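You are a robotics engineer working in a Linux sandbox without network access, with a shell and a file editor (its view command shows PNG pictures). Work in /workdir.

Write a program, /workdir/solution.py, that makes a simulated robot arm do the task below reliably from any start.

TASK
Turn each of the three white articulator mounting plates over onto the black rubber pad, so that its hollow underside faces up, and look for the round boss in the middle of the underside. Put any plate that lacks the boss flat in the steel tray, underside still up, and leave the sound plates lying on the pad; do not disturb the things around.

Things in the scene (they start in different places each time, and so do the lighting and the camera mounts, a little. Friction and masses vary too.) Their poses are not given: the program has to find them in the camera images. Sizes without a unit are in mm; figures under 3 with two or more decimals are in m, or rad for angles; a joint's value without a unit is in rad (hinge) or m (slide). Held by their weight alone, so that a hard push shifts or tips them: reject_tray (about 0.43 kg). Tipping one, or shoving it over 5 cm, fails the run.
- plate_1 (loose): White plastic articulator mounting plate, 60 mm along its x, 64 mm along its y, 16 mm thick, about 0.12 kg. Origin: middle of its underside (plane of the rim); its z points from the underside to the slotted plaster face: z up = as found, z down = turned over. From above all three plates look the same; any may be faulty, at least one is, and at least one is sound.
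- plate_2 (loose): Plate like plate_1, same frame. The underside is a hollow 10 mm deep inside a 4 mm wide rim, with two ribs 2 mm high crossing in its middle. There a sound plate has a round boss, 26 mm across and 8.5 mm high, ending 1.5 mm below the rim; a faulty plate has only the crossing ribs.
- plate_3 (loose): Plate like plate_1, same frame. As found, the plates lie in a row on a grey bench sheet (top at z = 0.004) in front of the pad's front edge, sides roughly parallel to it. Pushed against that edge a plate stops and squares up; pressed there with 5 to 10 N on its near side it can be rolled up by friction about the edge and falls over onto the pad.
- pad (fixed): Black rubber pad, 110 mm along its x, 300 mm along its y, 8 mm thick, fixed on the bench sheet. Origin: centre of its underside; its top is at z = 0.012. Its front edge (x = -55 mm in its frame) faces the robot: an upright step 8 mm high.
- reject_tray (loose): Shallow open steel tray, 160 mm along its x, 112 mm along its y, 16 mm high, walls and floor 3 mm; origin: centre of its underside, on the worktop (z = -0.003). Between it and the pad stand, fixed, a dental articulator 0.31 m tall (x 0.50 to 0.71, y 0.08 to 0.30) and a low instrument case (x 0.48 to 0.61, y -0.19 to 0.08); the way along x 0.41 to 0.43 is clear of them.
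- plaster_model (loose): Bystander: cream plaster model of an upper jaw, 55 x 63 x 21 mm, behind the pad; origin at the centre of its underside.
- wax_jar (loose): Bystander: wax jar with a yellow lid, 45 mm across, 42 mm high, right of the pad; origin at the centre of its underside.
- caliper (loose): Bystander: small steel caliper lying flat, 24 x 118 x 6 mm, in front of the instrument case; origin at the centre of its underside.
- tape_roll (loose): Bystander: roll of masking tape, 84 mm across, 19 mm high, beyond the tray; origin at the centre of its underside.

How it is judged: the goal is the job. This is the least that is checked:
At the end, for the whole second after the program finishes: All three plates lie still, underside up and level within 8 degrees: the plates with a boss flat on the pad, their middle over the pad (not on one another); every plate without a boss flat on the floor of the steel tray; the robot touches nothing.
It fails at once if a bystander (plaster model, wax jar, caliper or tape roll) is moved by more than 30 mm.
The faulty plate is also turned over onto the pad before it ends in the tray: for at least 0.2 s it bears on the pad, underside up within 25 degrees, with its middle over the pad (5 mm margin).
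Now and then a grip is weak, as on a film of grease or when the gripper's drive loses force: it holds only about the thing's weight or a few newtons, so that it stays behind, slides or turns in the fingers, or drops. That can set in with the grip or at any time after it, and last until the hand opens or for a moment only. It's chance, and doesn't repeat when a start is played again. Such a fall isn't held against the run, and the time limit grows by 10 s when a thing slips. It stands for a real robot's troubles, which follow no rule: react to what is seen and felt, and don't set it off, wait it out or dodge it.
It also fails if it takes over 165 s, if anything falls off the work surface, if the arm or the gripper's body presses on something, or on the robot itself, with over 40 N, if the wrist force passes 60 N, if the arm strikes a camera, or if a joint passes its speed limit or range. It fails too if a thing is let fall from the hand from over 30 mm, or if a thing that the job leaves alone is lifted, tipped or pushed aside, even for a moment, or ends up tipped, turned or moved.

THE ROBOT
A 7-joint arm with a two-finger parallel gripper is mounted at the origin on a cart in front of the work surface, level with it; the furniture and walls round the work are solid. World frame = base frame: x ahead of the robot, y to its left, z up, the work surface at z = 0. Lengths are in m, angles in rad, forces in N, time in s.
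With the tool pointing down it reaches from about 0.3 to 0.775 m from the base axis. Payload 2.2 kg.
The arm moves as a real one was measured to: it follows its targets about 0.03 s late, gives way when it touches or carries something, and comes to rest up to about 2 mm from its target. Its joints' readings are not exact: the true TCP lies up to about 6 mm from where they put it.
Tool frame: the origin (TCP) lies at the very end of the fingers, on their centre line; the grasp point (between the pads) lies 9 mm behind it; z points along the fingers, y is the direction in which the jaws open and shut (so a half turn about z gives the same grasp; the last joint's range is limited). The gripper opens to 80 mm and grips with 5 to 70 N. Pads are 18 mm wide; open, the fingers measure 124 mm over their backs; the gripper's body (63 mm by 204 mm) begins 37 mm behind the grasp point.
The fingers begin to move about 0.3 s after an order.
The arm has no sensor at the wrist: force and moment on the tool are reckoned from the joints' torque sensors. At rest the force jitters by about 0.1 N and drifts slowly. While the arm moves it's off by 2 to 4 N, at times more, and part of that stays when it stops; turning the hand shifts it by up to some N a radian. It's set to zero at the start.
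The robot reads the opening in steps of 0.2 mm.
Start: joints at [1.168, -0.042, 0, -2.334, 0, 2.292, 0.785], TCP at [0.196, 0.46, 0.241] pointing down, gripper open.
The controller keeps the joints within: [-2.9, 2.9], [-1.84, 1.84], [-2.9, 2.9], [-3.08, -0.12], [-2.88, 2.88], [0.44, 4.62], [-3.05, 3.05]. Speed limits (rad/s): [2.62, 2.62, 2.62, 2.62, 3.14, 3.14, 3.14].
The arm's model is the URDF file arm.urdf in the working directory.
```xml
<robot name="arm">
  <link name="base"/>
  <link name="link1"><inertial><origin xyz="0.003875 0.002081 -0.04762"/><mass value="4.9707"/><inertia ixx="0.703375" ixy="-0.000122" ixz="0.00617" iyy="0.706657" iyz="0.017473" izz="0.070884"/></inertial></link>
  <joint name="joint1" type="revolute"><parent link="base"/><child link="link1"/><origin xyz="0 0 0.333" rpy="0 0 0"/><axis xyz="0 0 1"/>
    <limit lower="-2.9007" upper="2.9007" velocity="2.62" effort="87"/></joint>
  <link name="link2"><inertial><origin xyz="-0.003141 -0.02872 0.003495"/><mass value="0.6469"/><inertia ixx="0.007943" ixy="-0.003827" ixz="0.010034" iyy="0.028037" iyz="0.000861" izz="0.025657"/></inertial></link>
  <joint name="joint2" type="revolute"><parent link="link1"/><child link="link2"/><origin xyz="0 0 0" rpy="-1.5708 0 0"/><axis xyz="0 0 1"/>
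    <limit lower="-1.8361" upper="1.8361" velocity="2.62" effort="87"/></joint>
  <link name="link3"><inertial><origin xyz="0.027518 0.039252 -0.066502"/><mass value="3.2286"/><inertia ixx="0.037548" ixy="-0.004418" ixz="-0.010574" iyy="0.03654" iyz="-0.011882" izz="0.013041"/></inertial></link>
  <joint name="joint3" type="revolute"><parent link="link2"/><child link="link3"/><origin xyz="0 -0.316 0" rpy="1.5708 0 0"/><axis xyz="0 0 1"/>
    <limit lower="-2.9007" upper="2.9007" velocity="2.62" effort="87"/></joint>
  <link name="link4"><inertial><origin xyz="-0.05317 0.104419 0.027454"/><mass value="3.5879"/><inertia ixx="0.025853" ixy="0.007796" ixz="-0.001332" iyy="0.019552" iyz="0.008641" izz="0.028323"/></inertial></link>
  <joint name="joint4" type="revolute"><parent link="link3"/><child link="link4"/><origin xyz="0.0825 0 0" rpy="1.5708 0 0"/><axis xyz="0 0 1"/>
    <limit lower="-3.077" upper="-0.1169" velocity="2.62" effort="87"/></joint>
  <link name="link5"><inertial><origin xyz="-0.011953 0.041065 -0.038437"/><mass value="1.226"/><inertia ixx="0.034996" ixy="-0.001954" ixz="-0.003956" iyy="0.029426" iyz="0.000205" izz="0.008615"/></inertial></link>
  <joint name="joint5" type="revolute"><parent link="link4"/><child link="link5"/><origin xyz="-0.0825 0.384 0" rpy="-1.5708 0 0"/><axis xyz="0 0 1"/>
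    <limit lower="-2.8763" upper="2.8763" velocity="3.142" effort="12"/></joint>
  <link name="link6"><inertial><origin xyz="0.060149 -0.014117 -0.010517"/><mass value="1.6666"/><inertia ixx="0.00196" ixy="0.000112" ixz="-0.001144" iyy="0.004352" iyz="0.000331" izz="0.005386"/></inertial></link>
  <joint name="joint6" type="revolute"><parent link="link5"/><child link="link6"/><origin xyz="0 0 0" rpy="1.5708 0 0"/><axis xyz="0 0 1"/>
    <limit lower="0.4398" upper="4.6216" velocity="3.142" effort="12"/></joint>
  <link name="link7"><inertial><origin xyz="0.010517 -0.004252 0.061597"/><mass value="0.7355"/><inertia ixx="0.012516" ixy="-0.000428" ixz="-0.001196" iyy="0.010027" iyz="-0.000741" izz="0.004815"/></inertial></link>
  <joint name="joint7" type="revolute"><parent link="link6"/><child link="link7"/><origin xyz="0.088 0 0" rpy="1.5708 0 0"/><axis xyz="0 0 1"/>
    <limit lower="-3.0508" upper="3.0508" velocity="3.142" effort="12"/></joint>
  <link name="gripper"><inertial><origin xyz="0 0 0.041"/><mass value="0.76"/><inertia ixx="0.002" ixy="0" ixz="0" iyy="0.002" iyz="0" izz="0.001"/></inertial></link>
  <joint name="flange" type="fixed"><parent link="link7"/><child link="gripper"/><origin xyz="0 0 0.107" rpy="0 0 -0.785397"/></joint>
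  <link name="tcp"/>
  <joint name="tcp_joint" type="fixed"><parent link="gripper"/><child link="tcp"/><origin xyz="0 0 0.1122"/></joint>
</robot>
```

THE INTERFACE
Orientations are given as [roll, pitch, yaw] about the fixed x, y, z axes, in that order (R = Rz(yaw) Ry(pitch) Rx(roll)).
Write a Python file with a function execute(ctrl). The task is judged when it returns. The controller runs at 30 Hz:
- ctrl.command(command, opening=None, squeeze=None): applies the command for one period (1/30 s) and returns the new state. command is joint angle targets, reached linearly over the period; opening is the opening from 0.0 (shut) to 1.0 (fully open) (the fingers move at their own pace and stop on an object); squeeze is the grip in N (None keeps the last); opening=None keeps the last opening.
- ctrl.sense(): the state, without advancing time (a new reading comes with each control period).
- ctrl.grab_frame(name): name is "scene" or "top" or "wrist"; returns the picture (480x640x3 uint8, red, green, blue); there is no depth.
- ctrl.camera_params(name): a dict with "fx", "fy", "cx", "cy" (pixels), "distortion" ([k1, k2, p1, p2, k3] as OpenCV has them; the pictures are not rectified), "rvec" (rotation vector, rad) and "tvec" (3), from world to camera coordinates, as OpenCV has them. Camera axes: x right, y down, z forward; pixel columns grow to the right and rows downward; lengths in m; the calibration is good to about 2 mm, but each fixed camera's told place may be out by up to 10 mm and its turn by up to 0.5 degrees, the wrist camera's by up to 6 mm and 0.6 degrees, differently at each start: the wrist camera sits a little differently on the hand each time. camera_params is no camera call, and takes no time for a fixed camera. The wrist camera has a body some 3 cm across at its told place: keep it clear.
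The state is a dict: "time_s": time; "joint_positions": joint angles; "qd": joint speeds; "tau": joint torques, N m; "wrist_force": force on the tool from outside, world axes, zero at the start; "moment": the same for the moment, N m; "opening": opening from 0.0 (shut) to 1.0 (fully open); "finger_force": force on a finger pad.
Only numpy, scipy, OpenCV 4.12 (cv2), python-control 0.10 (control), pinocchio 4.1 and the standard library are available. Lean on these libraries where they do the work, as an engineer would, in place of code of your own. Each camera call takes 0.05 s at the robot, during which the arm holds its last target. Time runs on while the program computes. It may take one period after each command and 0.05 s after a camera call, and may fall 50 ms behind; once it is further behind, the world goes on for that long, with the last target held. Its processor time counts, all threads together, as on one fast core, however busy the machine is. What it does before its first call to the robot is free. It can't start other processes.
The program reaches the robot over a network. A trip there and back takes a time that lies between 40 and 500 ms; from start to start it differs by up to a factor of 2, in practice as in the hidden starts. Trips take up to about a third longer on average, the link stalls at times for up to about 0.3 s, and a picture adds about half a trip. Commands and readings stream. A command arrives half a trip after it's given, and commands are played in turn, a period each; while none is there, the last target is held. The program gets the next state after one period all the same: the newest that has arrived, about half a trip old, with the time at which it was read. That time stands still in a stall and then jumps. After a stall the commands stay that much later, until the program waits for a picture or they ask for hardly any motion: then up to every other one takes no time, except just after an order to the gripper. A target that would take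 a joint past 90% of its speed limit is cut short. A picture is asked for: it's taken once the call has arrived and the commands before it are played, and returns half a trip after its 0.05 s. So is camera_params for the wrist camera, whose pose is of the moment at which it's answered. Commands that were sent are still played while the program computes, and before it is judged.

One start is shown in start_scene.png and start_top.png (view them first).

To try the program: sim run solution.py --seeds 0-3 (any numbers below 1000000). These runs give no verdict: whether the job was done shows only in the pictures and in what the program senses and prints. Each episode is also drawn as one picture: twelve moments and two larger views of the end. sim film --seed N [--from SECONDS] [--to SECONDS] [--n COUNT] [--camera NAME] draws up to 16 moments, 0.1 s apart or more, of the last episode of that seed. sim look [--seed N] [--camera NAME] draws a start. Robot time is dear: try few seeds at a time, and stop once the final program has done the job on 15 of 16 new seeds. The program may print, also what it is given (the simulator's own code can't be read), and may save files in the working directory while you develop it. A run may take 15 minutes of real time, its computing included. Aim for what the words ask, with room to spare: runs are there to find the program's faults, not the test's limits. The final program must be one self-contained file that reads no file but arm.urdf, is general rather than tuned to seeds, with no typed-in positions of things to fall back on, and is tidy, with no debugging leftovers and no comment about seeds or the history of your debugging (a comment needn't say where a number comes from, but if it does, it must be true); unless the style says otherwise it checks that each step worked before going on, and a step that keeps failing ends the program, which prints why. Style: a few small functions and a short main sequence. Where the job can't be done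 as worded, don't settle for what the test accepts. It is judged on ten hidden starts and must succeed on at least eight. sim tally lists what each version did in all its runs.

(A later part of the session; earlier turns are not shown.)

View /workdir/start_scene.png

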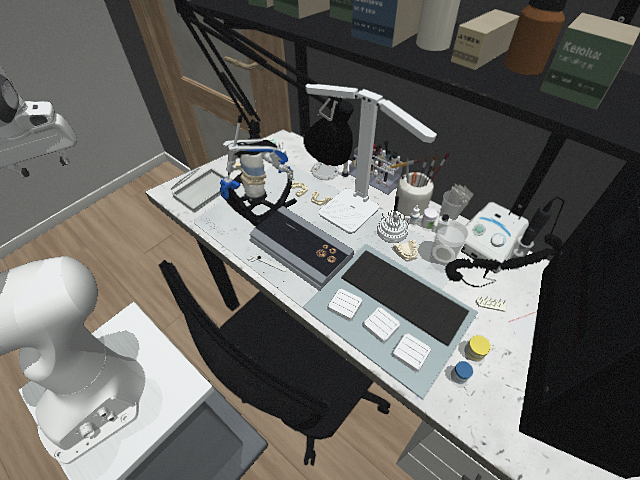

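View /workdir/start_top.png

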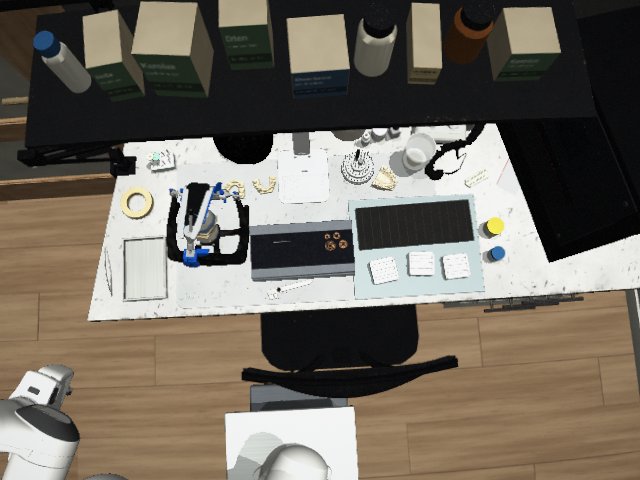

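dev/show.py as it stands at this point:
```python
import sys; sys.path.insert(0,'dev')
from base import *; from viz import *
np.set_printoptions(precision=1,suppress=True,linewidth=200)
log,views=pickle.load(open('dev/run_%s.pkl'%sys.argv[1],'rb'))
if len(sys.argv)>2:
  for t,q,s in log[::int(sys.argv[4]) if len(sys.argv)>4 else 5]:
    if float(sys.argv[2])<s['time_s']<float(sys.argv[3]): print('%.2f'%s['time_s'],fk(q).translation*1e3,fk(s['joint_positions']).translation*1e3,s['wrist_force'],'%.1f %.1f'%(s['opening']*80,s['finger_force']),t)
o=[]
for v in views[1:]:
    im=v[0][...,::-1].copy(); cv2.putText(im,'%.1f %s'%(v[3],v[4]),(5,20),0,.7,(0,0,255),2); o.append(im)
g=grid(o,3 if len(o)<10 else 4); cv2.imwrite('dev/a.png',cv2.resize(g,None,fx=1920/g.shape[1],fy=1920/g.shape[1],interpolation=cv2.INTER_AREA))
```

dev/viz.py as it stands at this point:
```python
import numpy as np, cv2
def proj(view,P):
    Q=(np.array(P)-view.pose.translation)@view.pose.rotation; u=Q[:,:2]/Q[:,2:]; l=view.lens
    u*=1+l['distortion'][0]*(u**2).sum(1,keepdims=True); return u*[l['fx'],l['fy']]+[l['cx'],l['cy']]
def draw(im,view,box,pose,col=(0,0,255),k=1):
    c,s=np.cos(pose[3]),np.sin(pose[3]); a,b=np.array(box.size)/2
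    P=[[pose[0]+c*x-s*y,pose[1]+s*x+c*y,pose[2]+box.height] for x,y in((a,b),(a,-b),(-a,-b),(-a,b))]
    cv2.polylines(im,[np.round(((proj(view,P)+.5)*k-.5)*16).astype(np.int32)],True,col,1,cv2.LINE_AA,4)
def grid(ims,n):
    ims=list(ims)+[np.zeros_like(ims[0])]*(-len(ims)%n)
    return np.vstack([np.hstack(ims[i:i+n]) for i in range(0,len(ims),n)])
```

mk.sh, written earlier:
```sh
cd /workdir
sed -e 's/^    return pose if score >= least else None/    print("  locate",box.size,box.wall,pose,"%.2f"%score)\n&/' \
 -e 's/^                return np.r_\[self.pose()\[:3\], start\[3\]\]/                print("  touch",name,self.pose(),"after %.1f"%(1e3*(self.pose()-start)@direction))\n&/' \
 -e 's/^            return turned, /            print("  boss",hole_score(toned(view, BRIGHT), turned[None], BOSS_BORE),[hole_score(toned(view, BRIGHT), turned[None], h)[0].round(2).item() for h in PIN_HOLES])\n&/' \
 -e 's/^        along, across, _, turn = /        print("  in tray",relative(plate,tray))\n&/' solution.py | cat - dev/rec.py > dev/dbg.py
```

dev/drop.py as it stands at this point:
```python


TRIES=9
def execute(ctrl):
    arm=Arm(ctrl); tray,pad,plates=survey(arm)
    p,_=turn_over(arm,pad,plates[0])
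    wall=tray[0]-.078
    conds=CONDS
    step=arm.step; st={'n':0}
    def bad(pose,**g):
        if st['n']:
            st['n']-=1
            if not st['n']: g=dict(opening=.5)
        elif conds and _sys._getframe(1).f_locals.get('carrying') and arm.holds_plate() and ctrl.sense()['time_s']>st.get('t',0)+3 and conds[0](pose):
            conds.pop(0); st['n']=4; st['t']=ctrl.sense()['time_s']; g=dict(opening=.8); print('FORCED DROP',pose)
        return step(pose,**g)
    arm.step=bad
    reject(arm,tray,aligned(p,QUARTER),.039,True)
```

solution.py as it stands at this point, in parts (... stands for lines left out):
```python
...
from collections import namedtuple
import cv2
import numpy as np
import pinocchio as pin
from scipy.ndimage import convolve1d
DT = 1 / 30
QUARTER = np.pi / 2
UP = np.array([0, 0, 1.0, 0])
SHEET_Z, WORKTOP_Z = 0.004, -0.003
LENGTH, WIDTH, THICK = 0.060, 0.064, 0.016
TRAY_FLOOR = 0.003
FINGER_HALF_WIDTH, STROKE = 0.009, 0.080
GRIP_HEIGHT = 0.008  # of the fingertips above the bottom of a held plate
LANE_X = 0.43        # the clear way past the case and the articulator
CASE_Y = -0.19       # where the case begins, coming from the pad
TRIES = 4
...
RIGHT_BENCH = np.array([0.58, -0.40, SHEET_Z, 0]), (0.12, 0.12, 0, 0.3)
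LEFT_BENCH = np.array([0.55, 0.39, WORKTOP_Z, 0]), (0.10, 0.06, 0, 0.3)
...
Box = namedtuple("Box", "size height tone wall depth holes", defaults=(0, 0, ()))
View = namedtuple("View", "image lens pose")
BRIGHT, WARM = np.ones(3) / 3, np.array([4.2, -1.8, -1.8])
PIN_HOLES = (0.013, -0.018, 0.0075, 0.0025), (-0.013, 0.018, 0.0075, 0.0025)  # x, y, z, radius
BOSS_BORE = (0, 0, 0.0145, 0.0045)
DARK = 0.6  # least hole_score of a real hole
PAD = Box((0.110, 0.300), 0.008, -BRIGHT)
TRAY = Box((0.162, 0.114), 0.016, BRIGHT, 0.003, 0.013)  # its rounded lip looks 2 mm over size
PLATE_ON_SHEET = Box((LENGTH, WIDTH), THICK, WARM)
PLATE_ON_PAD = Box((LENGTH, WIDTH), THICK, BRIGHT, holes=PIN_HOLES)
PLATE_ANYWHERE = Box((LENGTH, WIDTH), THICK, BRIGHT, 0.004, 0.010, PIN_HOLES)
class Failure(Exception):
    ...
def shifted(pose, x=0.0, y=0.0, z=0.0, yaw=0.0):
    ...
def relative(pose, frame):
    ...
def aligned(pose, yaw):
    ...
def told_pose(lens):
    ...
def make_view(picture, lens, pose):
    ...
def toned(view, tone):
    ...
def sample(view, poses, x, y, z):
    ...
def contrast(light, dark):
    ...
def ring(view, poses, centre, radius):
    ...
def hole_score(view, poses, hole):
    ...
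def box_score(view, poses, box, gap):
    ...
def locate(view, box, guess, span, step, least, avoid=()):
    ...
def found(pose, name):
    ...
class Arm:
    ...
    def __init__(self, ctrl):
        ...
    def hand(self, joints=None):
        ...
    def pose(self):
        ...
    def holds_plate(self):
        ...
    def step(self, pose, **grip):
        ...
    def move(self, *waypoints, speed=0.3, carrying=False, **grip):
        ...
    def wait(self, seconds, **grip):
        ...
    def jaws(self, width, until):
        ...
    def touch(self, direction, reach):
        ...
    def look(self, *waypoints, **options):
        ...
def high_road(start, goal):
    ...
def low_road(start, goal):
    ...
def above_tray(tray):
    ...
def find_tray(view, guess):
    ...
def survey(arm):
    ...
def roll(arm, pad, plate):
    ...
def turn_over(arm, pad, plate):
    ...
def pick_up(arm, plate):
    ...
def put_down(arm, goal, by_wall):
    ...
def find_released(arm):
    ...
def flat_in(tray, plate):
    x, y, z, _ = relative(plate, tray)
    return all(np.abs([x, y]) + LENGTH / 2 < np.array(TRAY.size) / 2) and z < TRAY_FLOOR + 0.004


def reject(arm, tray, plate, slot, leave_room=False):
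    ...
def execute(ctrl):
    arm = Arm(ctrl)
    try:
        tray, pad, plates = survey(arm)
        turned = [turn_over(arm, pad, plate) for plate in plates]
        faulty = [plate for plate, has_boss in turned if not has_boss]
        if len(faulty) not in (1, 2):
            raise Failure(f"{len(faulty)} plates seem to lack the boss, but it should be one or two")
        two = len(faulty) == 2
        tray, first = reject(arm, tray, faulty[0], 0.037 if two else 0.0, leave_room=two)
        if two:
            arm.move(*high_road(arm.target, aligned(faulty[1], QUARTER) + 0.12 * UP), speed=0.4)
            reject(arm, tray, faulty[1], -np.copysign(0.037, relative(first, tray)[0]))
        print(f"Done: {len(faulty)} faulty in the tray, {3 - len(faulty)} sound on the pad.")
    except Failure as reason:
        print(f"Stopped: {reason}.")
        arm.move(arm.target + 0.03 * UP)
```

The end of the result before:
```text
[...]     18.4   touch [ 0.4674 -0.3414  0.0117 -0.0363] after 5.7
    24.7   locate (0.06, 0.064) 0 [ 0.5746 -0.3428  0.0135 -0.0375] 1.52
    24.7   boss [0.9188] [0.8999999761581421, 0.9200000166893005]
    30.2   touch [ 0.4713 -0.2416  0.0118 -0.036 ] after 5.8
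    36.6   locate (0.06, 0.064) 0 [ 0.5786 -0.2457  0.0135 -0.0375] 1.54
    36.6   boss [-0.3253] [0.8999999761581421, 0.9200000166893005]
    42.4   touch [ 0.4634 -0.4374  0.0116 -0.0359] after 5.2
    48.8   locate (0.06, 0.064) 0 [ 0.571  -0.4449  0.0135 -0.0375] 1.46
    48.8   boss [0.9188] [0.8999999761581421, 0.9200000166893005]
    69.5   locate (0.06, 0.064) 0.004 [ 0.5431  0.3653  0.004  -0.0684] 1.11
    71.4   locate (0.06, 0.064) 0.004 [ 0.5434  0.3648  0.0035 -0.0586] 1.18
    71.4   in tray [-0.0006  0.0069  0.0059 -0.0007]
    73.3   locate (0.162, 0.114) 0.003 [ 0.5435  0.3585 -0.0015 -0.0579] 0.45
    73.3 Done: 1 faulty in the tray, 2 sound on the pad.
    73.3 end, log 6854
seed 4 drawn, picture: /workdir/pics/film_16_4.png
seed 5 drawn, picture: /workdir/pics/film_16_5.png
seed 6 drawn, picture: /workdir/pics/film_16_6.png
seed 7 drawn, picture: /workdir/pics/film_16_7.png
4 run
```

```bash
cd /workdir; sed -i 's/z < TRAY_FLOOR + 0.004/z < TRAY_FLOOR + 0.006/' solution.py; sh dev/mk.sh; cat > dev/hack.py <<'E'


_roll,_turn,_step=roll,turn_over,Arm.step
_st={'roll':0,'lie':1,'n':0,'conds':[lambda p:p[1]>.225]}
def roll(arm,pad,plate):
    _st['roll']+=1
    if _st['roll']>1: return _roll(arm,pad,plate)
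    t=arm.touch; arm.touch=lambda d,r: t(d,r)-.0035*d+.004*UP
    _roll(arm,pad,plate); del arm.touch
def turn_over(*a):
    p,b=_turn(*a)
    if b and _st['lie']: _st['lie']=0; b=False
    return p,b
def _bad(arm,pose,**g):
    if _st['n']:
        _st['n']-=1
        if not _st['n']: g=dict(opening=.5)
    elif _st['conds'] and _sys._getframe(1).f_locals.get('carrying') and _st['conds'][0](pose):
        _st['conds'].pop(0); _st['n']=4; g=dict(opening=.85); print('FORCED DROP',pose)
    return _step(arm,pose,**g)
Arm.step=_bad
E
n=$(wc -l < dev/rec.py); (head -n -$n dev/dbg.py; cat dev/hack.py dev/rec.py) > dev/dbghack.py; sim run dev/dbghack.py --seeds 6-6
```

```text
seed 6: ran (143.04 s, 5.45 s of it while the program computed)
  peaks (forces smoothed over 0.04 s; joint_speed as a share of its limit): {'wrist_N': 12.74, 'joint_speed': 0.61}
  printed:
    1.1   locate (0.11, 0.3) 0 [ 0.6005 -0.346   0.004  -0.0438] 0.82
    1.2   locate (0.162, 0.114) 0.003 [ 0.4913  0.3545 -0.003   0.0116] 0.54
    10.4   locate (0.11, 0.3) 0 [ 0.5978 -0.3475  0.0095 -0.0646] 0.84
    10.5   locate (0.11, 0.3) 0 [ 0.5965 -0.3485  0.0085 -0.0625] 0.87
    14.6   touch [ 0.5656 -0.3447  0.0133 -0.0604] after 7.7
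    15.4   locate (0.162, 0.114) 0.003 [ 0.496   0.3553 -0.0017  0.    ] 0.48
    15.5   locate (0.06, 0.064) 0 [ 0.4968 -0.3428  0.0053 -0.0332] 0.63
    15.5   locate (0.06, 0.064) 0 [ 0.4871 -0.2434  0.0053 -0.165 ] 0.55
    15.6   locate (0.06, 0.064) 0 [ 0.4875 -0.4321  0.0053 -0.1064] 0.55
    21.0   touch [ 0.4737 -0.341   0.0116 -0.0614] after 5.9
    27.7 The plate did not turn over.
    27.7   locate (0.06, 0.064) 0 [ 0.5098 -0.3447  0.0038 -0.0625] 0.71
    32.3   touch [ 0.4735 -0.3423  0.0115 -0.0611] after 5.8
    38.8   locate (0.06, 0.064) 0 [ 0.5797 -0.349   0.0133 -0.0625] 1.47
    38.8   boss [0.9118] [0.8999999761581421, 0.9100000262260437]
    44.8   touch [ 0.4798 -0.2429  0.0117 -0.0612] after 5.9
    51.3   locate (0.06, 0.064) 0 [ 0.5862 -0.2476  0.0133 -0.0625] 1.46
    51.3   boss [0.9117] [0.8999999761581421, 0.9100000262260437]
    57.1   touch [ 0.4681 -0.4304  0.0114 -0.0609] after 5.9
    63.6   locate (0.06, 0.064) 0 [ 0.5742 -0.4364  0.0133 -0.0625] 1.46
    63.6   boss [-0.3328] [0.8999999761581421, 0.9100000262260437]
    73.2 FORCED DROP [0.43   0.2273 0.0363 3.1416]
    74.5 The plate did not stay in the hand.
    77.9   locate (0.06, 0.064) 0.004 [ 0.4266  0.2819  0.013  -1.6504] 0.93
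    79.9   locate (0.06, 0.064) 0.004 [ 0.4284  0.2802  0.009  -1.709 ] 0.91
    79.9   in tray [-0.0686 -0.0737  0.0129 -1.709 ]
    85.1 The plate did not stay in the hand.
    88.2   locate (0.06, 0.064) 0.004 [ 0.4251  0.2704  0.013  -1.6211] 0.98
    90.2   locate (0.06, 0.064) 0.004 [ 0.4269  0.2694  0.0085 -1.6602] 0.97
    90.2   in tray [-0.0696 -0.0852  0.0113 -1.6602]
    95.3 The plate did not stay in the hand.
    98.6   locate (0.06, 0.064) 0.004 [0.426  0.2668 0.0025 1.5625] 1.17
    100.6   locate (0.06, 0.064) 0.004 [0.4262 0.2663 0.002  1.5625] 1.19
    100.6   in tray [-0.0703 -0.0884  0.0049  1.5625]
    113.5   locate (0.06, 0.064) 0.004 [0.5321 0.3602 0.003  0.0391] 1.16
    115.4   locate (0.06, 0.064) 0.004 [0.5316 0.3599 0.003  0.0391] 1.21
    115.4   in tray [0.0358 0.0052 0.0054 0.0391]
    117.4   locate (0.162, 0.114) 0.003 [ 0.4953  0.3543 -0.0017  0.027 ] 0.50
    137.4   locate (0.06, 0.064) 0.004 [0.4572 0.3571 0.0035 0.0293] 1.14
    139.4   locate (0.06, 0.064) 0.004 [0.4567 0.3563 0.0025 0.0293] 1.21
    139.4   in tray [-0.0382  0.0039  0.0052  0.0023]
    141.4   locate (0.162, 0.114) 0.003 [ 0.4953  0.354  -0.0017  0.027 ] 0.49
    141.4 Done: 2 faulty in the tray, 1 sound on the pad.
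    141.4 end, log 1178
seed 6 drawn, picture: /workdir/pics/film_17_6.png
1 run
```

```bash
cd /workdir; python3 dev/show.py 1178 83.5 85 5;python3 dev/show.py 1178 93.5 95 5; python3 dev/show.py 1178 104 105.2 5; python3 dev/show.py 1178 131.5 135 6
```

View /workdir/dev/a.png

```text
83.51 [427.4 281.5  19.2] [426.9 281.1  19.1] [-4.8 -2.2  1.5] 40.6 2.3 reject/pick_up/jaws/wait/_bad
83.67 [427.4 281.5  19.2] [427.  281.1  19.1] [-4.5 -2.5  1.5] 40.1 3.1 reject/pick_up/jaws/_bad
83.83 [427.4 281.5  19.2] [427.  281.1  19.1] [-4.5 -2.5  1.5] 40.1 3.1 reject/pick_up/jaws/_bad
84.00 [427.4 281.5  19.2] [427.  281.1  19.1] [-4.4 -2.6  1.6] 40.1 3.1 reject/pick_up/jaws/_bad
84.17 [427.4 281.5  19.2] [427.  281.1  19.1] [-4.4 -2.5  1.6] 40.1 3.1 reject/pick_up/jaws/_bad
84.34 [427.4 281.5  19.2] [427.  281.1  19.1] [-4.3 -2.5  1.4] 40.1 3.1 reject/pick_up/jaws/_bad
84.51 [427.4 281.5  19.2] [427.1 281.2  19.2] [-4.2 -3.   0.4] 51.7 0.0 reject/pick_up/jaws/_bad
84.67 [427.4 281.5  19.2] [427.1 281.2  19.2] [-4.2 -3.   0.5] 68.1 0.0 reject/pick_up/jaws/_bad
84.84 [427.4 281.5  19.2] [427.1 281.2  19.2] [-4.1 -2.9  0.6] 79.4 0.0 reject/pick_up/jaws/wait/_bad
84.99 [427.4 281.5  19.2] [427.1 281.2  19.2] [-4.1 -2.8  0.5] 80.0 0.0 reject/pick_up/jaws/wait/_bad
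93.58 [426.4 270.   17.7] [425.7 269.6  17.6] [-5.5 -2.8  1.8] 49.6 0.0 reject/pick_up/jaws/wait/_bad
93.74 [426.4 270.   17.7] [425.7 269.6  17.6] [-5.3 -2.8  1.8] 40.4 0.0 reject/pick_up/jaws/wait/_bad
93.88 [426.4 270.   17.7] [425.7 269.6  17.6] [-5.3 -2.9  2. ] 40.0 0.0 reject/pick_up/jaws/_bad
94.07 [426.4 270.   17.7] [425.7 269.6  17.6] [-5.4 -2.8  1.9] 40.0 0.0 reject/pick_up/jaws/_bad
94.24 [426.4 270.   17.7] [425.7 269.6  17.6] [-5.6 -2.9  1.8] 40.0 0.0 reject/pick_up/jaws/_bad
94.41 [426.4 270.   17.7] [425.7 269.6  17.6] [-5.6 -2.8  1.9] 40.0 0.0 reject/pick_up/jaws/_bad
94.56 [426.4 270.   17.7] [425.7 269.6  17.6] [-5.6 -2.8  1.8] 40.0 0.0 reject/pick_up/jaws/_bad
94.73 [426.4 270.   17.7] [425.7 269.6  17.6] [-5.4 -2.8  1.8] 49.3 0.0 reject/pick_up/jaws/_bad
94.90 [426.4 270.   17.7] [425.7 269.6  17.6] [-5.5 -3.   1.8] 65.5 0.0 reject/pick_up/jaws/_bad
104.14 [425.7 266.9  11.3] [426.3 266.4  13.2] [-4.5 -3.9  5.6] 58.8 37.6 reject/pick_up/jaws/wait/_bad
104.30 [425.7 266.9  11.3] [426.3 266.4  13.2] [-4.4 -3.8  5.6] 58.8 37.6 reject/pick_up/jaws/wait/_bad
104.47 [425.7 266.9  11.6] [426.3 266.4  13.2] [-4.5 -3.9  5.6] 58.8 37.6 reject/pick_up/move/_bad
104.63 [425.7 266.9  15.3] [426.3 266.4  13.2] [-4.4 -3.8  5.6] 58.8 37.6 reject/pick_up/move/_bad
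104.81 [425.7 266.9  22.9] [426.3 266.4  13.2] [-4.4 -3.8  5.6] 58.8 37.6 reject/pick_up/move/_bad
104.97 [425.7 266.9  30.1] [426.3 266.4  13.2] [-4.5 -3.7  5.6] 58.8 37.6 reject/pick_up/move/_bad
105.14 [425.7 266.9  33.1] [426.4 266.5  13.4] [-4.3 -3.4  0.2] 58.8 35.1 reject/pick_up/move/_bad
131.55 [457.9 359.2  36.3] [445.2 357.8  35.7] [-7.  -0.8 -2.2] 59.3 35.0 reject/move/_bad
131.74 [458.1 359.2  36.3] [450.  357.8  35.7] [-5.2 -0.7 -1.2] 59.3 35.0 reject/put_down/move/_bad
131.96 [458.1 359.2  34.8] [455.2 358.   35.7] [-4.5  0.5 -0.9] 59.3 35.0 reject/put_down/move/_bad
132.12 [458.1 359.2  26.5] [456.9 358.5  35.6] [-2.3  0.4 -0.9] 59.3 35.0 reject/put_down/move/_bad
132.36 [458.1 359.2  19.6] [457.  358.5  35.6] [-2.2  0.7 -1.6] 59.3 35.0 reject/put_down/move/_bad
132.56 [458.1 359.2  18.8] [456.6 358.2  33.9] [-3.   0.5 -1.1] 59.3 35.0 reject/put_down/wait/_bad
132.76 [458.1 359.2  18.8] [456.4 358.1  24.2] [-3.7  1.1  0.8] 59.3 35.0 reject/put_down/wait/_bad
132.95 [458.1 359.2  18.8] [456.6 358.2  17.5] [-2.6  0.5  0.1] 59.3 35.0 reject/put_down/jaws/_bad
133.15 [458.1 359.2  18.8] [457.1 358.6  17.9] [-2.8  1.  -1.2] 59.3 35.0 reject/put_down/jaws/_bad
133.35 [458.1 359.2  18.8] [457.2 358.6  17.9] [-2.8  0.9 -1.1] 59.3 35.0 reject/put_down/jaws/_bad
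133.55 [458.1 359.2  18.8] [457.1 358.6  17.9] [-2.8  0.9 -1.1] 59.3 35.0 reject/put_down/jaws/_bad
133.76 [458.1 359.2  18.8] [457.4 358.8  18.1] [-2.9  1.  -0.1] 63.3 0.0 reject/put_down/jaws/wait/_bad
133.96 [458.1 359.2  18.8] [457.5 358.8  18.2] [-2.9  1.   0.2] 64.3 0.0 reject/put_down/jaws/wait/_bad
134.15 [458.1 359.2  19.1] [457.5 358.9  18.2] [-2.9  1.1 -0.1] 64.3 0.0 reject/find_released/move/_bad
134.34 [458.1 359.2  25.3] [457.5 358.9  18.2] [-3.1  1.2 -0.2] 64.3 0.0 reject/find_released/move/_bad
134.56 [458.1 359.2  38.5] [457.5 358.9  18.2] [-3.1  1.  -0.2] 64.3 0.0 reject/find_released/move/_bad
134.74 [458.1 359.2  43.7] [457.5 358.9  18.3] [-3.2  0.9 -0.1] 64.3 0.0 reject/find_released/move/_bad
134.93 [458.1 359.2  44.1] [458.6 359.8  23.1] [-3.2 -0.2 -0.4] 64.3 0.0 reject/find_released/look/move/_bad
```

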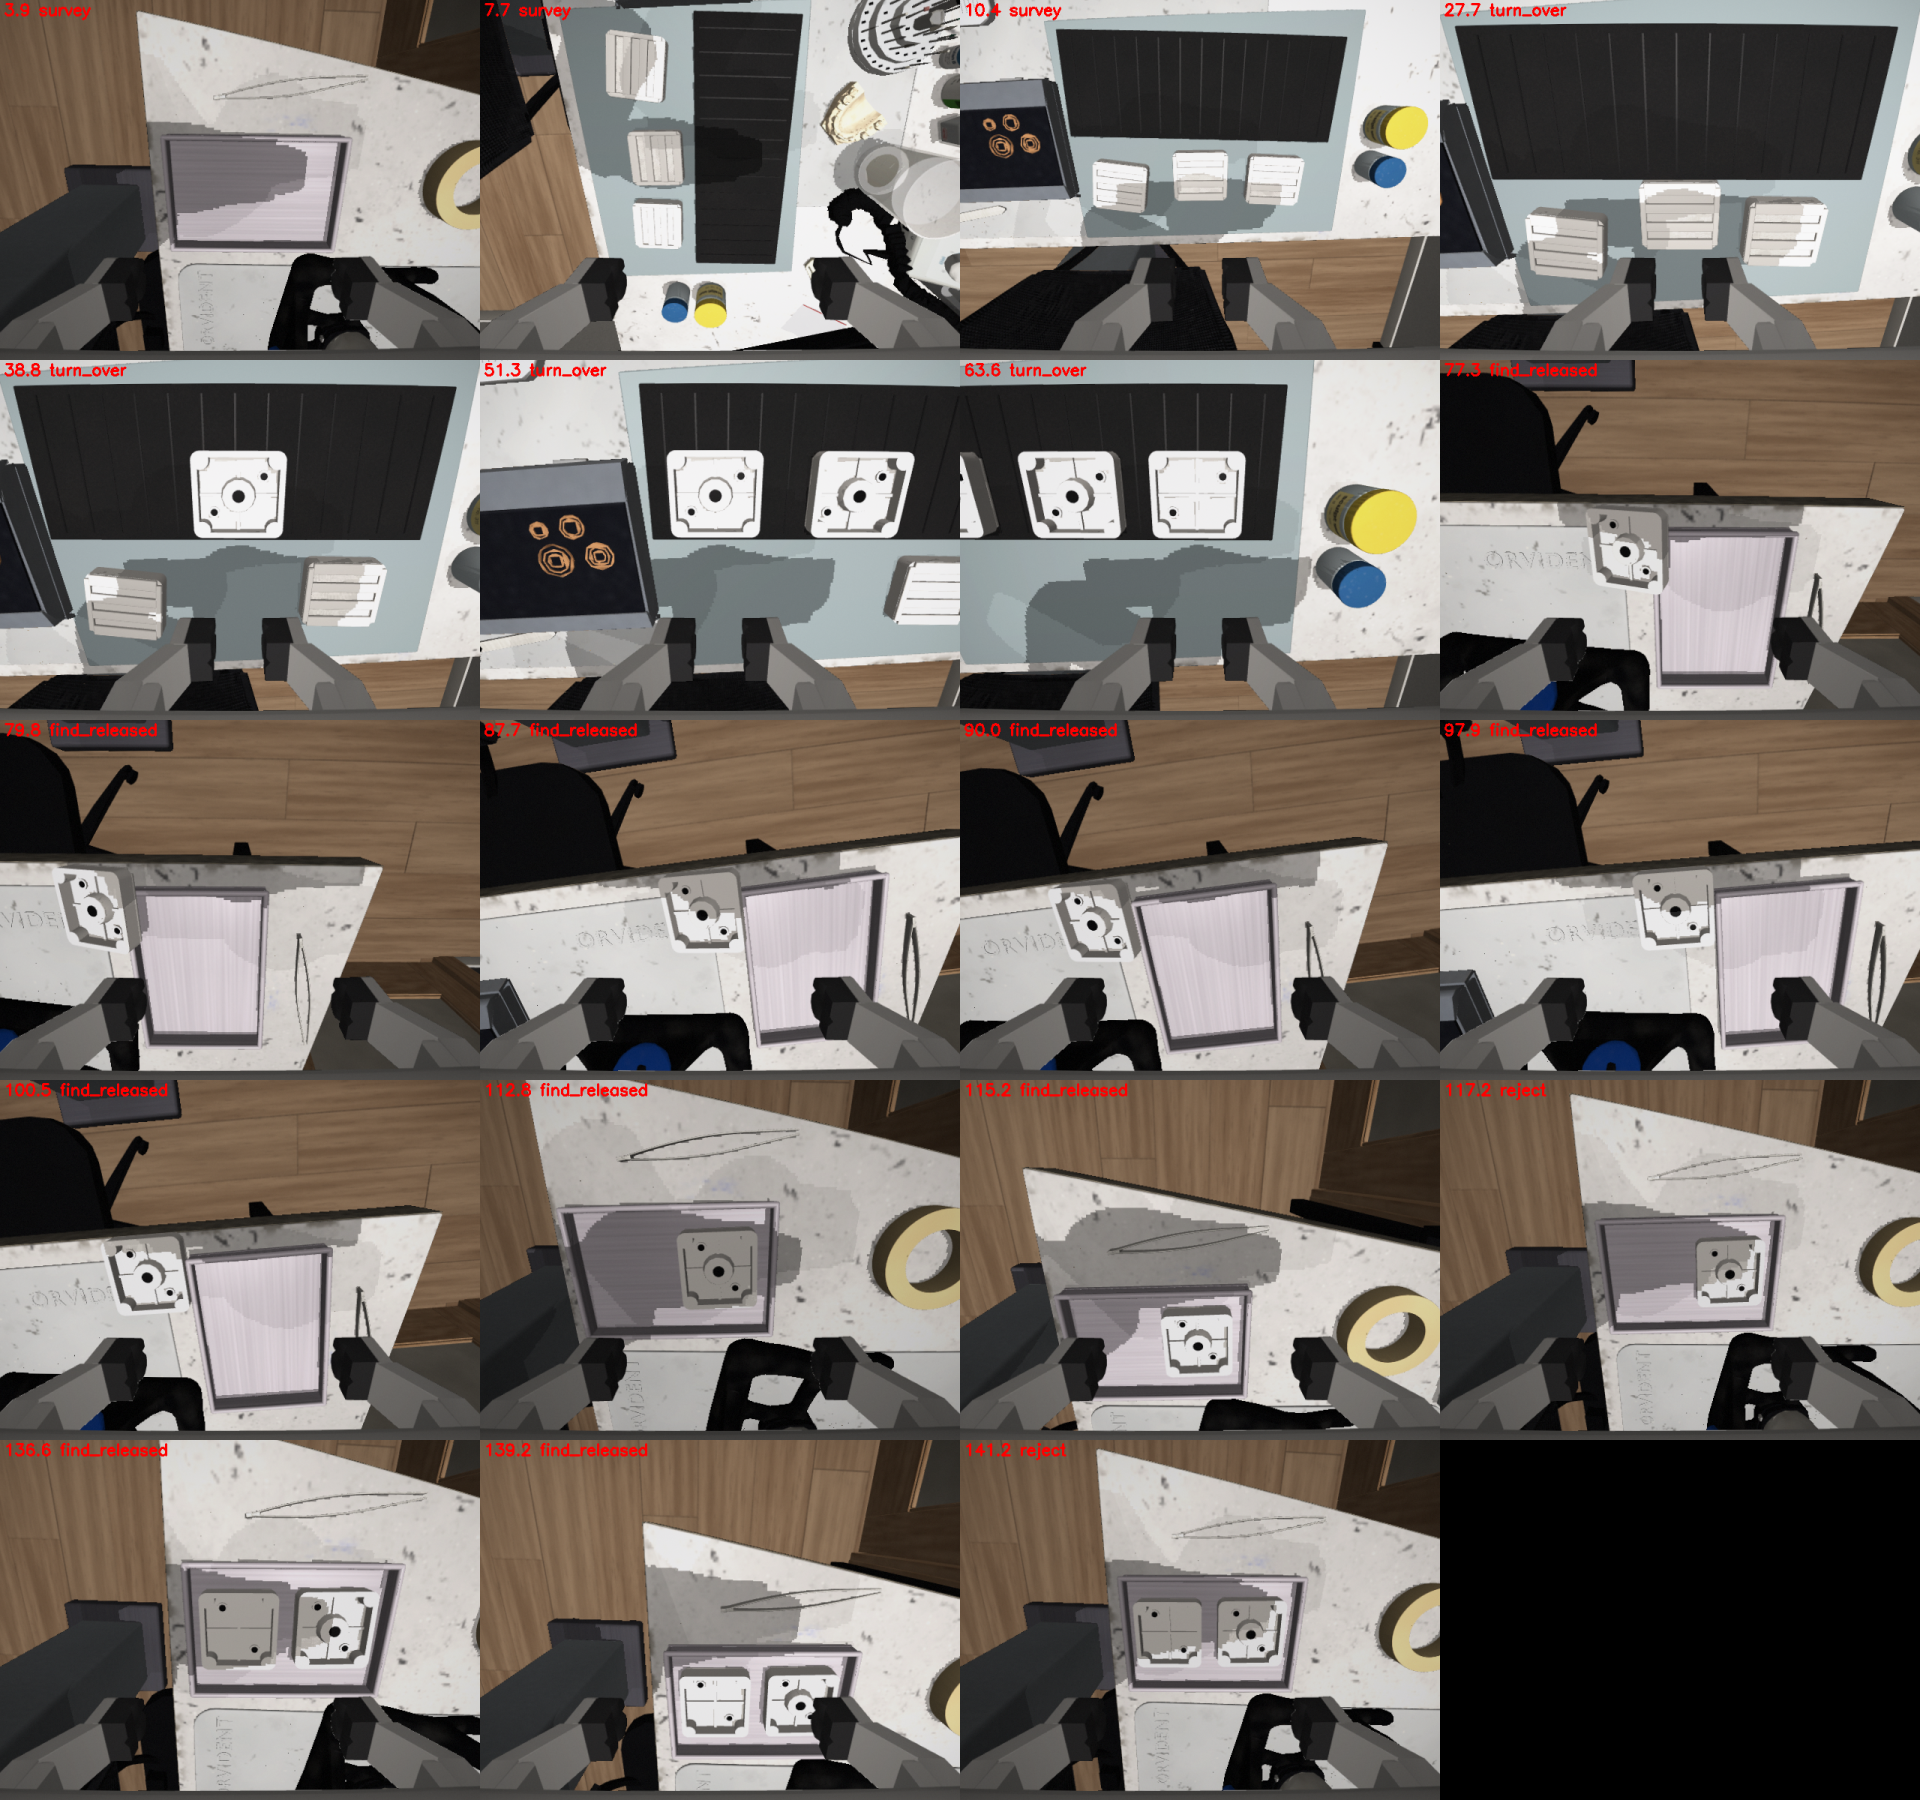

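```bash
cd /workdir; python3 - <<'E'
s=open('solution.py').read()
def rep(a,b):
    global s
    assert s.count(a)==1,a
    s=s.replace(a,b)
rep('TRIES = 4','SLOT = 0.037         # two plates in the tray lie this far to either side of its middle\nTRIES = 6')
rep('0.037 if two','SLOT if two'); rep('copysign(0.037','copysign(SLOT')
rep('''        if len(faulty) not in (1, 2):''','''        if len(faulty) not in (1, 2):''')
rep('''(1j - 1)
''','''(1j - 1)  # the camera's offset turns with the hand
''')
open('solution.py','w').write(s)
E
sed -n '205,400p' solution.py; sim run solution.py --seeds 100-103
cat > dev/ends.py <<'E'
import sys,glob,cv2,os,numpy as np
sys.path.insert(0,'dev'); from viz import grid
o=[]
for s in sys.argv[1:]:
    f=max(glob.glob('pics/film_*_%s.png'%s),key=os.path.getmtime); im=cv2.imread(f)[675:]
    a=np.hstack([im[90:390,100:560],cv2.resize(im[130:310,660:1140],(800,300),interpolation=cv2.INTER_CUBIC)]); cv2.putText(a,s,(5,25),0,.9,(0,0,255),2); o.append(a)
cv2.imwrite('dev/a.png',np.vstack(o))
E
python3 dev/ends.py 100 101 102 103
```

View /workdir/dev/a.png

```text
            self.step(pose, **grip)
            if carrying and not self.holds_plate():
                return False
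        return True

    def wait(self, seconds, **grip):
        for _ in range(round(seconds / DT)):
            state = self.step(self.target, **grip)
        return state

    def jaws(self, width, until):
        """Order an opening, wait (two seconds at most) for the measured one to satisfy until, and return it."""
        for _ in range(round(2 / DT)):
            if until(self.step(self.target, opening=width / STROKE, squeeze=35)["opening"] * STROKE):
                break
        return self.wait(0.3)["opening"] * STROKE

    def touch(self, direction, reach):
        """Creep along direction until something resists; returns where the hand was stopped, or None."""
        start, rest = self.target, np.array(self.wait(0.6)["wrist_force"])
        for travel in np.arange(0, reach, 0.005 * DT):
            if (rest - self.step(start + travel * direction)["wrist_force"]) @ direction[:3] > 4.5:
                return np.r_[self.pose()[:3], start[3]]
        return None

    def look(self, *waypoints, **options):
        self.move(*waypoints, **options)
        self.wait(0.2)
        picture = self.ctrl.grab_frame("wrist")
        return make_view(picture, self.lens, self.hand() * self.mount)


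def high_road(start, goal):
    """Waypoints for the empty hand, well in front of the articulator."""
    return [[0.38, start[1], goal[2], QUARTER], [0.38, -0.1, goal[2], QUARTER], goal]


def low_road(start, goal):
    """Waypoints from anywhere on the way to the tray; in the lane the hand is slim side on, camera behind."""
    road = [[LANE_X + 0.01, start[1], start[3]]] if start[1] < -0.16 else []
    road += [[LANE_X, max(start[1], -0.16), np.pi], [LANE_X, goal[1], np.pi]] if start[1] < goal[1] - 0.03 else []
    road += [[min(LANE_X + 0.04, goal[0]), goal[1], goal[3]], goal[[0, 1, 3]]]
    return [[x, y, start[2], yaw] for x, y, yaw in road]


# ---------------------------------------------------------------- the job

def above_tray(tray):
    return shifted(tray, -0.01, 0.02, 0.14, QUARTER)


def find_tray(view, guess):
    return found(locate(view, TRAY, guess, (0.03, 0.03, 0, 0.06), 0.001, 0.15), "the tray")


def survey(arm):
    """Find tray, pad and plates. Two views of the pad a quarter turn apart, and a touch, correct the wrist camera."""
    lens = arm.ctrl.camera_params("top")
    top = make_view(arm.ctrl.grab_frame("top"), lens, told_pose(lens))
    pad = found(locate(top, PAD, *RIGHT_BENCH, 0.008, 0.5), "the pad")
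    tray = found(locate(top, TRAY, *LEFT_BENCH, 0.004, 0.2), "the tray")
    tray_view = arm.look([LANE_X, tray[1] + 0.04, 0.2, QUARTER], above_tray(tray))
    side_view = arm.look(*high_road(arm.target, shifted(pad, -0.03, 0, 0.21, QUARTER)), speed=0.4)
    view = arm.look(shifted(pad, -0.08, 0, 0.21), opening=0.25)

    near = (0.03, 0.03, 0.012, 0.04)
    side, pad = (found(locate(v, PAD, pad, near, 0.004, 0.5), "the pad") for v in (side_view, view))
    error = complex(*(side - pad)[:2]) / (1j - 1)  # the camera's offset turns with the hand
    middle = np.array([pad[0] - error.real, pad[1] - error.imag, SHEET_Z, pad[3]])
    arm.move(shifted(middle, -0.03, 0, 0.04), shifted(middle, -0.03, 0, PAD.height + 0.009))
    middle[2] = found(arm.touch(-UP, 0.025), "the pad's top by touch")[2] - PAD.height
    arm.move(arm.target + 0.035 * UP)
    correction = pin.SE3(np.eye(3), view.pose.rotation.T @ (middle - pad)[:3])
    arm.mount = arm.mount * correction
    view, tray_view = (v._replace(pose=v.pose * correction) for v in (view, tray_view))

    tray[2] += middle[2] - SHEET_Z
    tray = find_tray(tray_view, tray)
    plates = []
    for _ in range(3):
        plate = locate(view, PLATE_ON_SHEET, shifted(middle, -0.115), (0.04, 0.14, 0, 0.45), 0.003, 0.25, plates)
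        plates.append(found(plate, "three plates in front of the pad"))
    return tray, middle, plates


def roll(arm, pad, plate):
    """Push the plate against the pad's edge with both fingertips and roll it over that edge."""
    height, press = 0.006, 0.004  # the arm gives way: aiming 4 mm into the plate presses with about 8 N
    x, y, _, yaw = relative(plate, pad)
    behind = x - (LENGTH + WIDTH * abs(np.sin(yaw))) / 2 - FINGER_HALF_WIDTH - 0.008
    arm.move(shifted(pad, behind, y, 0.04), shifted(pad, behind, y, height), speed=0.2, opening=0.25)
    arm.move(shifted(pad, -PAD.size[0] / 2 - LENGTH - FINGER_HALF_WIDTH - 0.005, y, height), speed=0.05)
    contact = arm.touch(shifted(pad, 1) - pad, 0.02)
    if contact is None:
        arm.move(shifted(arm.target, -0.005), shifted(arm.target, -0.005, 0, 0.04), speed=0.05)
        return
    edge = shifted(contact, LENGTH, 0, PAD.height - height)
    arc = complex(press - LENGTH, height - PAD.height) * np.exp(-1j * np.linspace(0, QUARTER, 20))
    topple = arc[-1] + np.array([0.012 + 0.002j, 0.024 + 0.003j, 0.036 + 0.008j])
    path = [shifted(edge, point.real, 0, point.imag) for point in np.r_[arc, topple]]
    arm.move(*path, speed=0.03)


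def turn_over(arm, pad, plate):
    """Roll the plate until it is seen underside up on the pad; returns its pose and whether it has a boss."""
    for _ in range(TRIES):
        roll(arm, pad, plate)
        lane = shifted(pad, 0, relative(plate, pad)[1])
        view = arm.look(shifted(lane, -0.06, 0, 0.11))
        turned = locate(view, PLATE_ON_PAD, shifted(lane, -0.01, 0, PAD.height), (0.04, 0.03, 0, QUARTER), 0.002, 0.3)
        if turned is not None:
            return turned, hole_score(toned(view, BRIGHT), turned[None], BOSS_BORE)[0] > DARK
        print("The plate did not turn over.")
        plate = found(locate(view, PLATE_ON_SHEET, shifted(lane, -0.1), (0.04, 0.03, 0.006, 0.6), 0.003, 0.25),
                      "the plate after rolling it")
    raise Failure("a plate will not turn over")


def pick_up(arm, plate):
    """Grip the plate and lift it just high enough to clear the tray's wall; returns whether it came along."""
    over_sheet = plate[1] < CASE_Y
    in_lane = not over_sheet and plate[0] < LANE_X + 0.04
    grasp = aligned(plate, np.radians(160 if in_lane else 100)) + GRIP_HEIGHT * UP
    across = LENGTH if abs(np.sin(grasp[3] - plate[3])) > 0.5 else WIDTH
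    arm.move(grasp + 0.04 * UP, opening=1.0)
    arm.jaws(STROKE, lambda width: width > STROKE - 0.003)
    arm.move(grasp, speed=0.08)
    held = arm.jaws(0.04, lambda width: width < across + 0.002)
    if not -0.003 < held - across < 0.0015:  # missed it, or caught something else with it
        arm.jaws(STROKE, lambda width: width > STROKE - 0.003)
        return False
    return arm.move(grasp + (0.015 if over_sheet else 0.022) * UP, speed=0.05, carrying=True)


def put_down(arm, goal, by_wall):
    """Set the plate on the tray's floor. By the wall a finger has no room, so it lets go just above the wall."""
    if not arm.move(goal + (THICK + 0.0015) * UP, speed=0.06, carrying=True):
        return False
    if not by_wall:
        floor = arm.touch(-UP, 0.0125)
        if floor is not None:
            arm.move(floor)
    held = arm.wait(0.3)["opening"] * STROKE
    arm.jaws(held + 0.005, lambda width: width > held + 0.003)
    return True


def find_released(arm):
    """Find the plate near the hand. It may lie tilted, so two lines of sight fix its middle."""
    x, y, _, yaw = arm.pose()
    arm.move(arm.target + 0.025 * UP, speed=0.08)
    plate, span = np.array([x, y, 0.005, 0]), (0.055, 0.055, 0.016, QUARTER)
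    normal, right = np.zeros((3, 3)), np.zeros(3)
    for aside in (0, 0.07):
        view = arm.look([x, y + aside, 0.11, yaw], opening=1.0)
        plate = found(locate(view, PLATE_ANYWHERE, plate, span, 0.002, 0.3), "the faulty plate underside up")
        sight = plate[:3] + [0, 0, THICK / 2] - view.pose.translation
        across = np.eye(3) - np.outer(sight, sight) / (sight @ sight)
        normal, right, span = normal + across, right + across @ view.pose.translation, (0.03, 0.03, 0.04, 0.3)
    return np.r_[np.linalg.solve(normal, right), plate[3]] - THICK / 2 * UP


def flat_in(tray, plate):
    x, y, z, _ = relative(plate, tray)
    return all(np.abs([x, y]) + LENGTH / 2 < np.array(TRAY.size) / 2) and z < TRAY_FLOOR + 0.006


def reject(arm, tray, plate, slot, leave_room=False):
    """Bring the plate to slot along the tray, picking it up again if it slips; returns tray and plate as last seen."""
    for _ in range(TRIES):
        goal = shifted(tray, slot, 0.006, TRAY_FLOOR, QUARTER)
        if not (pick_up(arm, plate) and arm.move(*low_road(arm.target, goal), speed=0.17, carrying=True)
                and put_down(arm, goal, by_wall=slot != 0)):
            print("The plate did not stay in the hand.")
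        plate = find_released(arm)
        if flat_in(tray, plate):
            tray = find_tray(arm.look(above_tray(tray)), tray)
        if flat_in(tray, plate) and (abs(relative(plate, tray)[0]) > 0.024 or not leave_room):
            return tray, plate
    raise Failure("a faulty plate will not lie flat in the tray")


def execute(ctrl):
    arm = Arm(ctrl)
    try:
        tray, pad, plates = survey(arm)
        turned = [turn_over(arm, pad, plate) for plate in plates]
        faulty = [plate for plate, has_boss in turned if not has_boss]
        if len(faulty) not in (1, 2):
            raise Failure(f"{len(faulty)} plates seem to lack the boss, but it should be one or two")
        two = len(faulty) == 2
        tray, first = reject(arm, tray, faulty[0], SLOT if two else 0.0, leave_room=two)
        if two:
            arm.move(*high_road(arm.target, aligned(faulty[1], QUARTER) + 0.12 * UP), speed=0.4)
            reject(arm, tray, faulty[1], -np.copysign(SLOT, relative(first, tray)[0]))
        print(f"Done: {len(faulty)} faulty in the tray, {3 - len(faulty)} sound on the pad.")
seed 100: ran (77.18 s, 1.42 s of it while the program computed)
  peaks (forces smoothed over 0.04 s; joint_speed as a share of its limit): {'wrist_N': 10.25, 'joint_speed': 0.55}
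  printed:
    Done: 1 faulty in the tray, 2 sound on the pad.
seed 101: ran (78.3 s, 1.35 s of it while the program computed)
  peaks (forces smoothed over 0.04 s; joint_speed as a share of its limit): {'wrist_N': 10.23, 'joint_speed': 0.54}
  printed:
    Done: 1 faulty in the tray, 2 sound on the pad.
seed 102: ran (75.32 s, 1.54 s of it while the program computed)
  peaks (forces smoothed over 0.04 s; joint_speed as a share of its limit): {'wrist_N': 9.52, 'joint_speed': 0.53}
  printed:
    Done: 1 faulty in the tray, 2 sound on the pad.
seed 103: ran (79.24 s, 1.48 s of it while the program computed)
  peaks (forces smoothed over 0.04 s; joint_speed as a share of its limit): {'wrist_N': 10.4, 'joint_speed': 0.52}
  printed:
    Done: 1 faulty in the tray, 2 sound on the pad.
seed 100 drawn, picture: /workdir/pics/film_21_100.png
seed 101 drawn, picture: /workdir/pics/film_21_101.png
seed 102 drawn, picture: /workdir/pics/film_21_102.png
seed 103 drawn, picture: /workdir/pics/film_21_103.png
4 run
```

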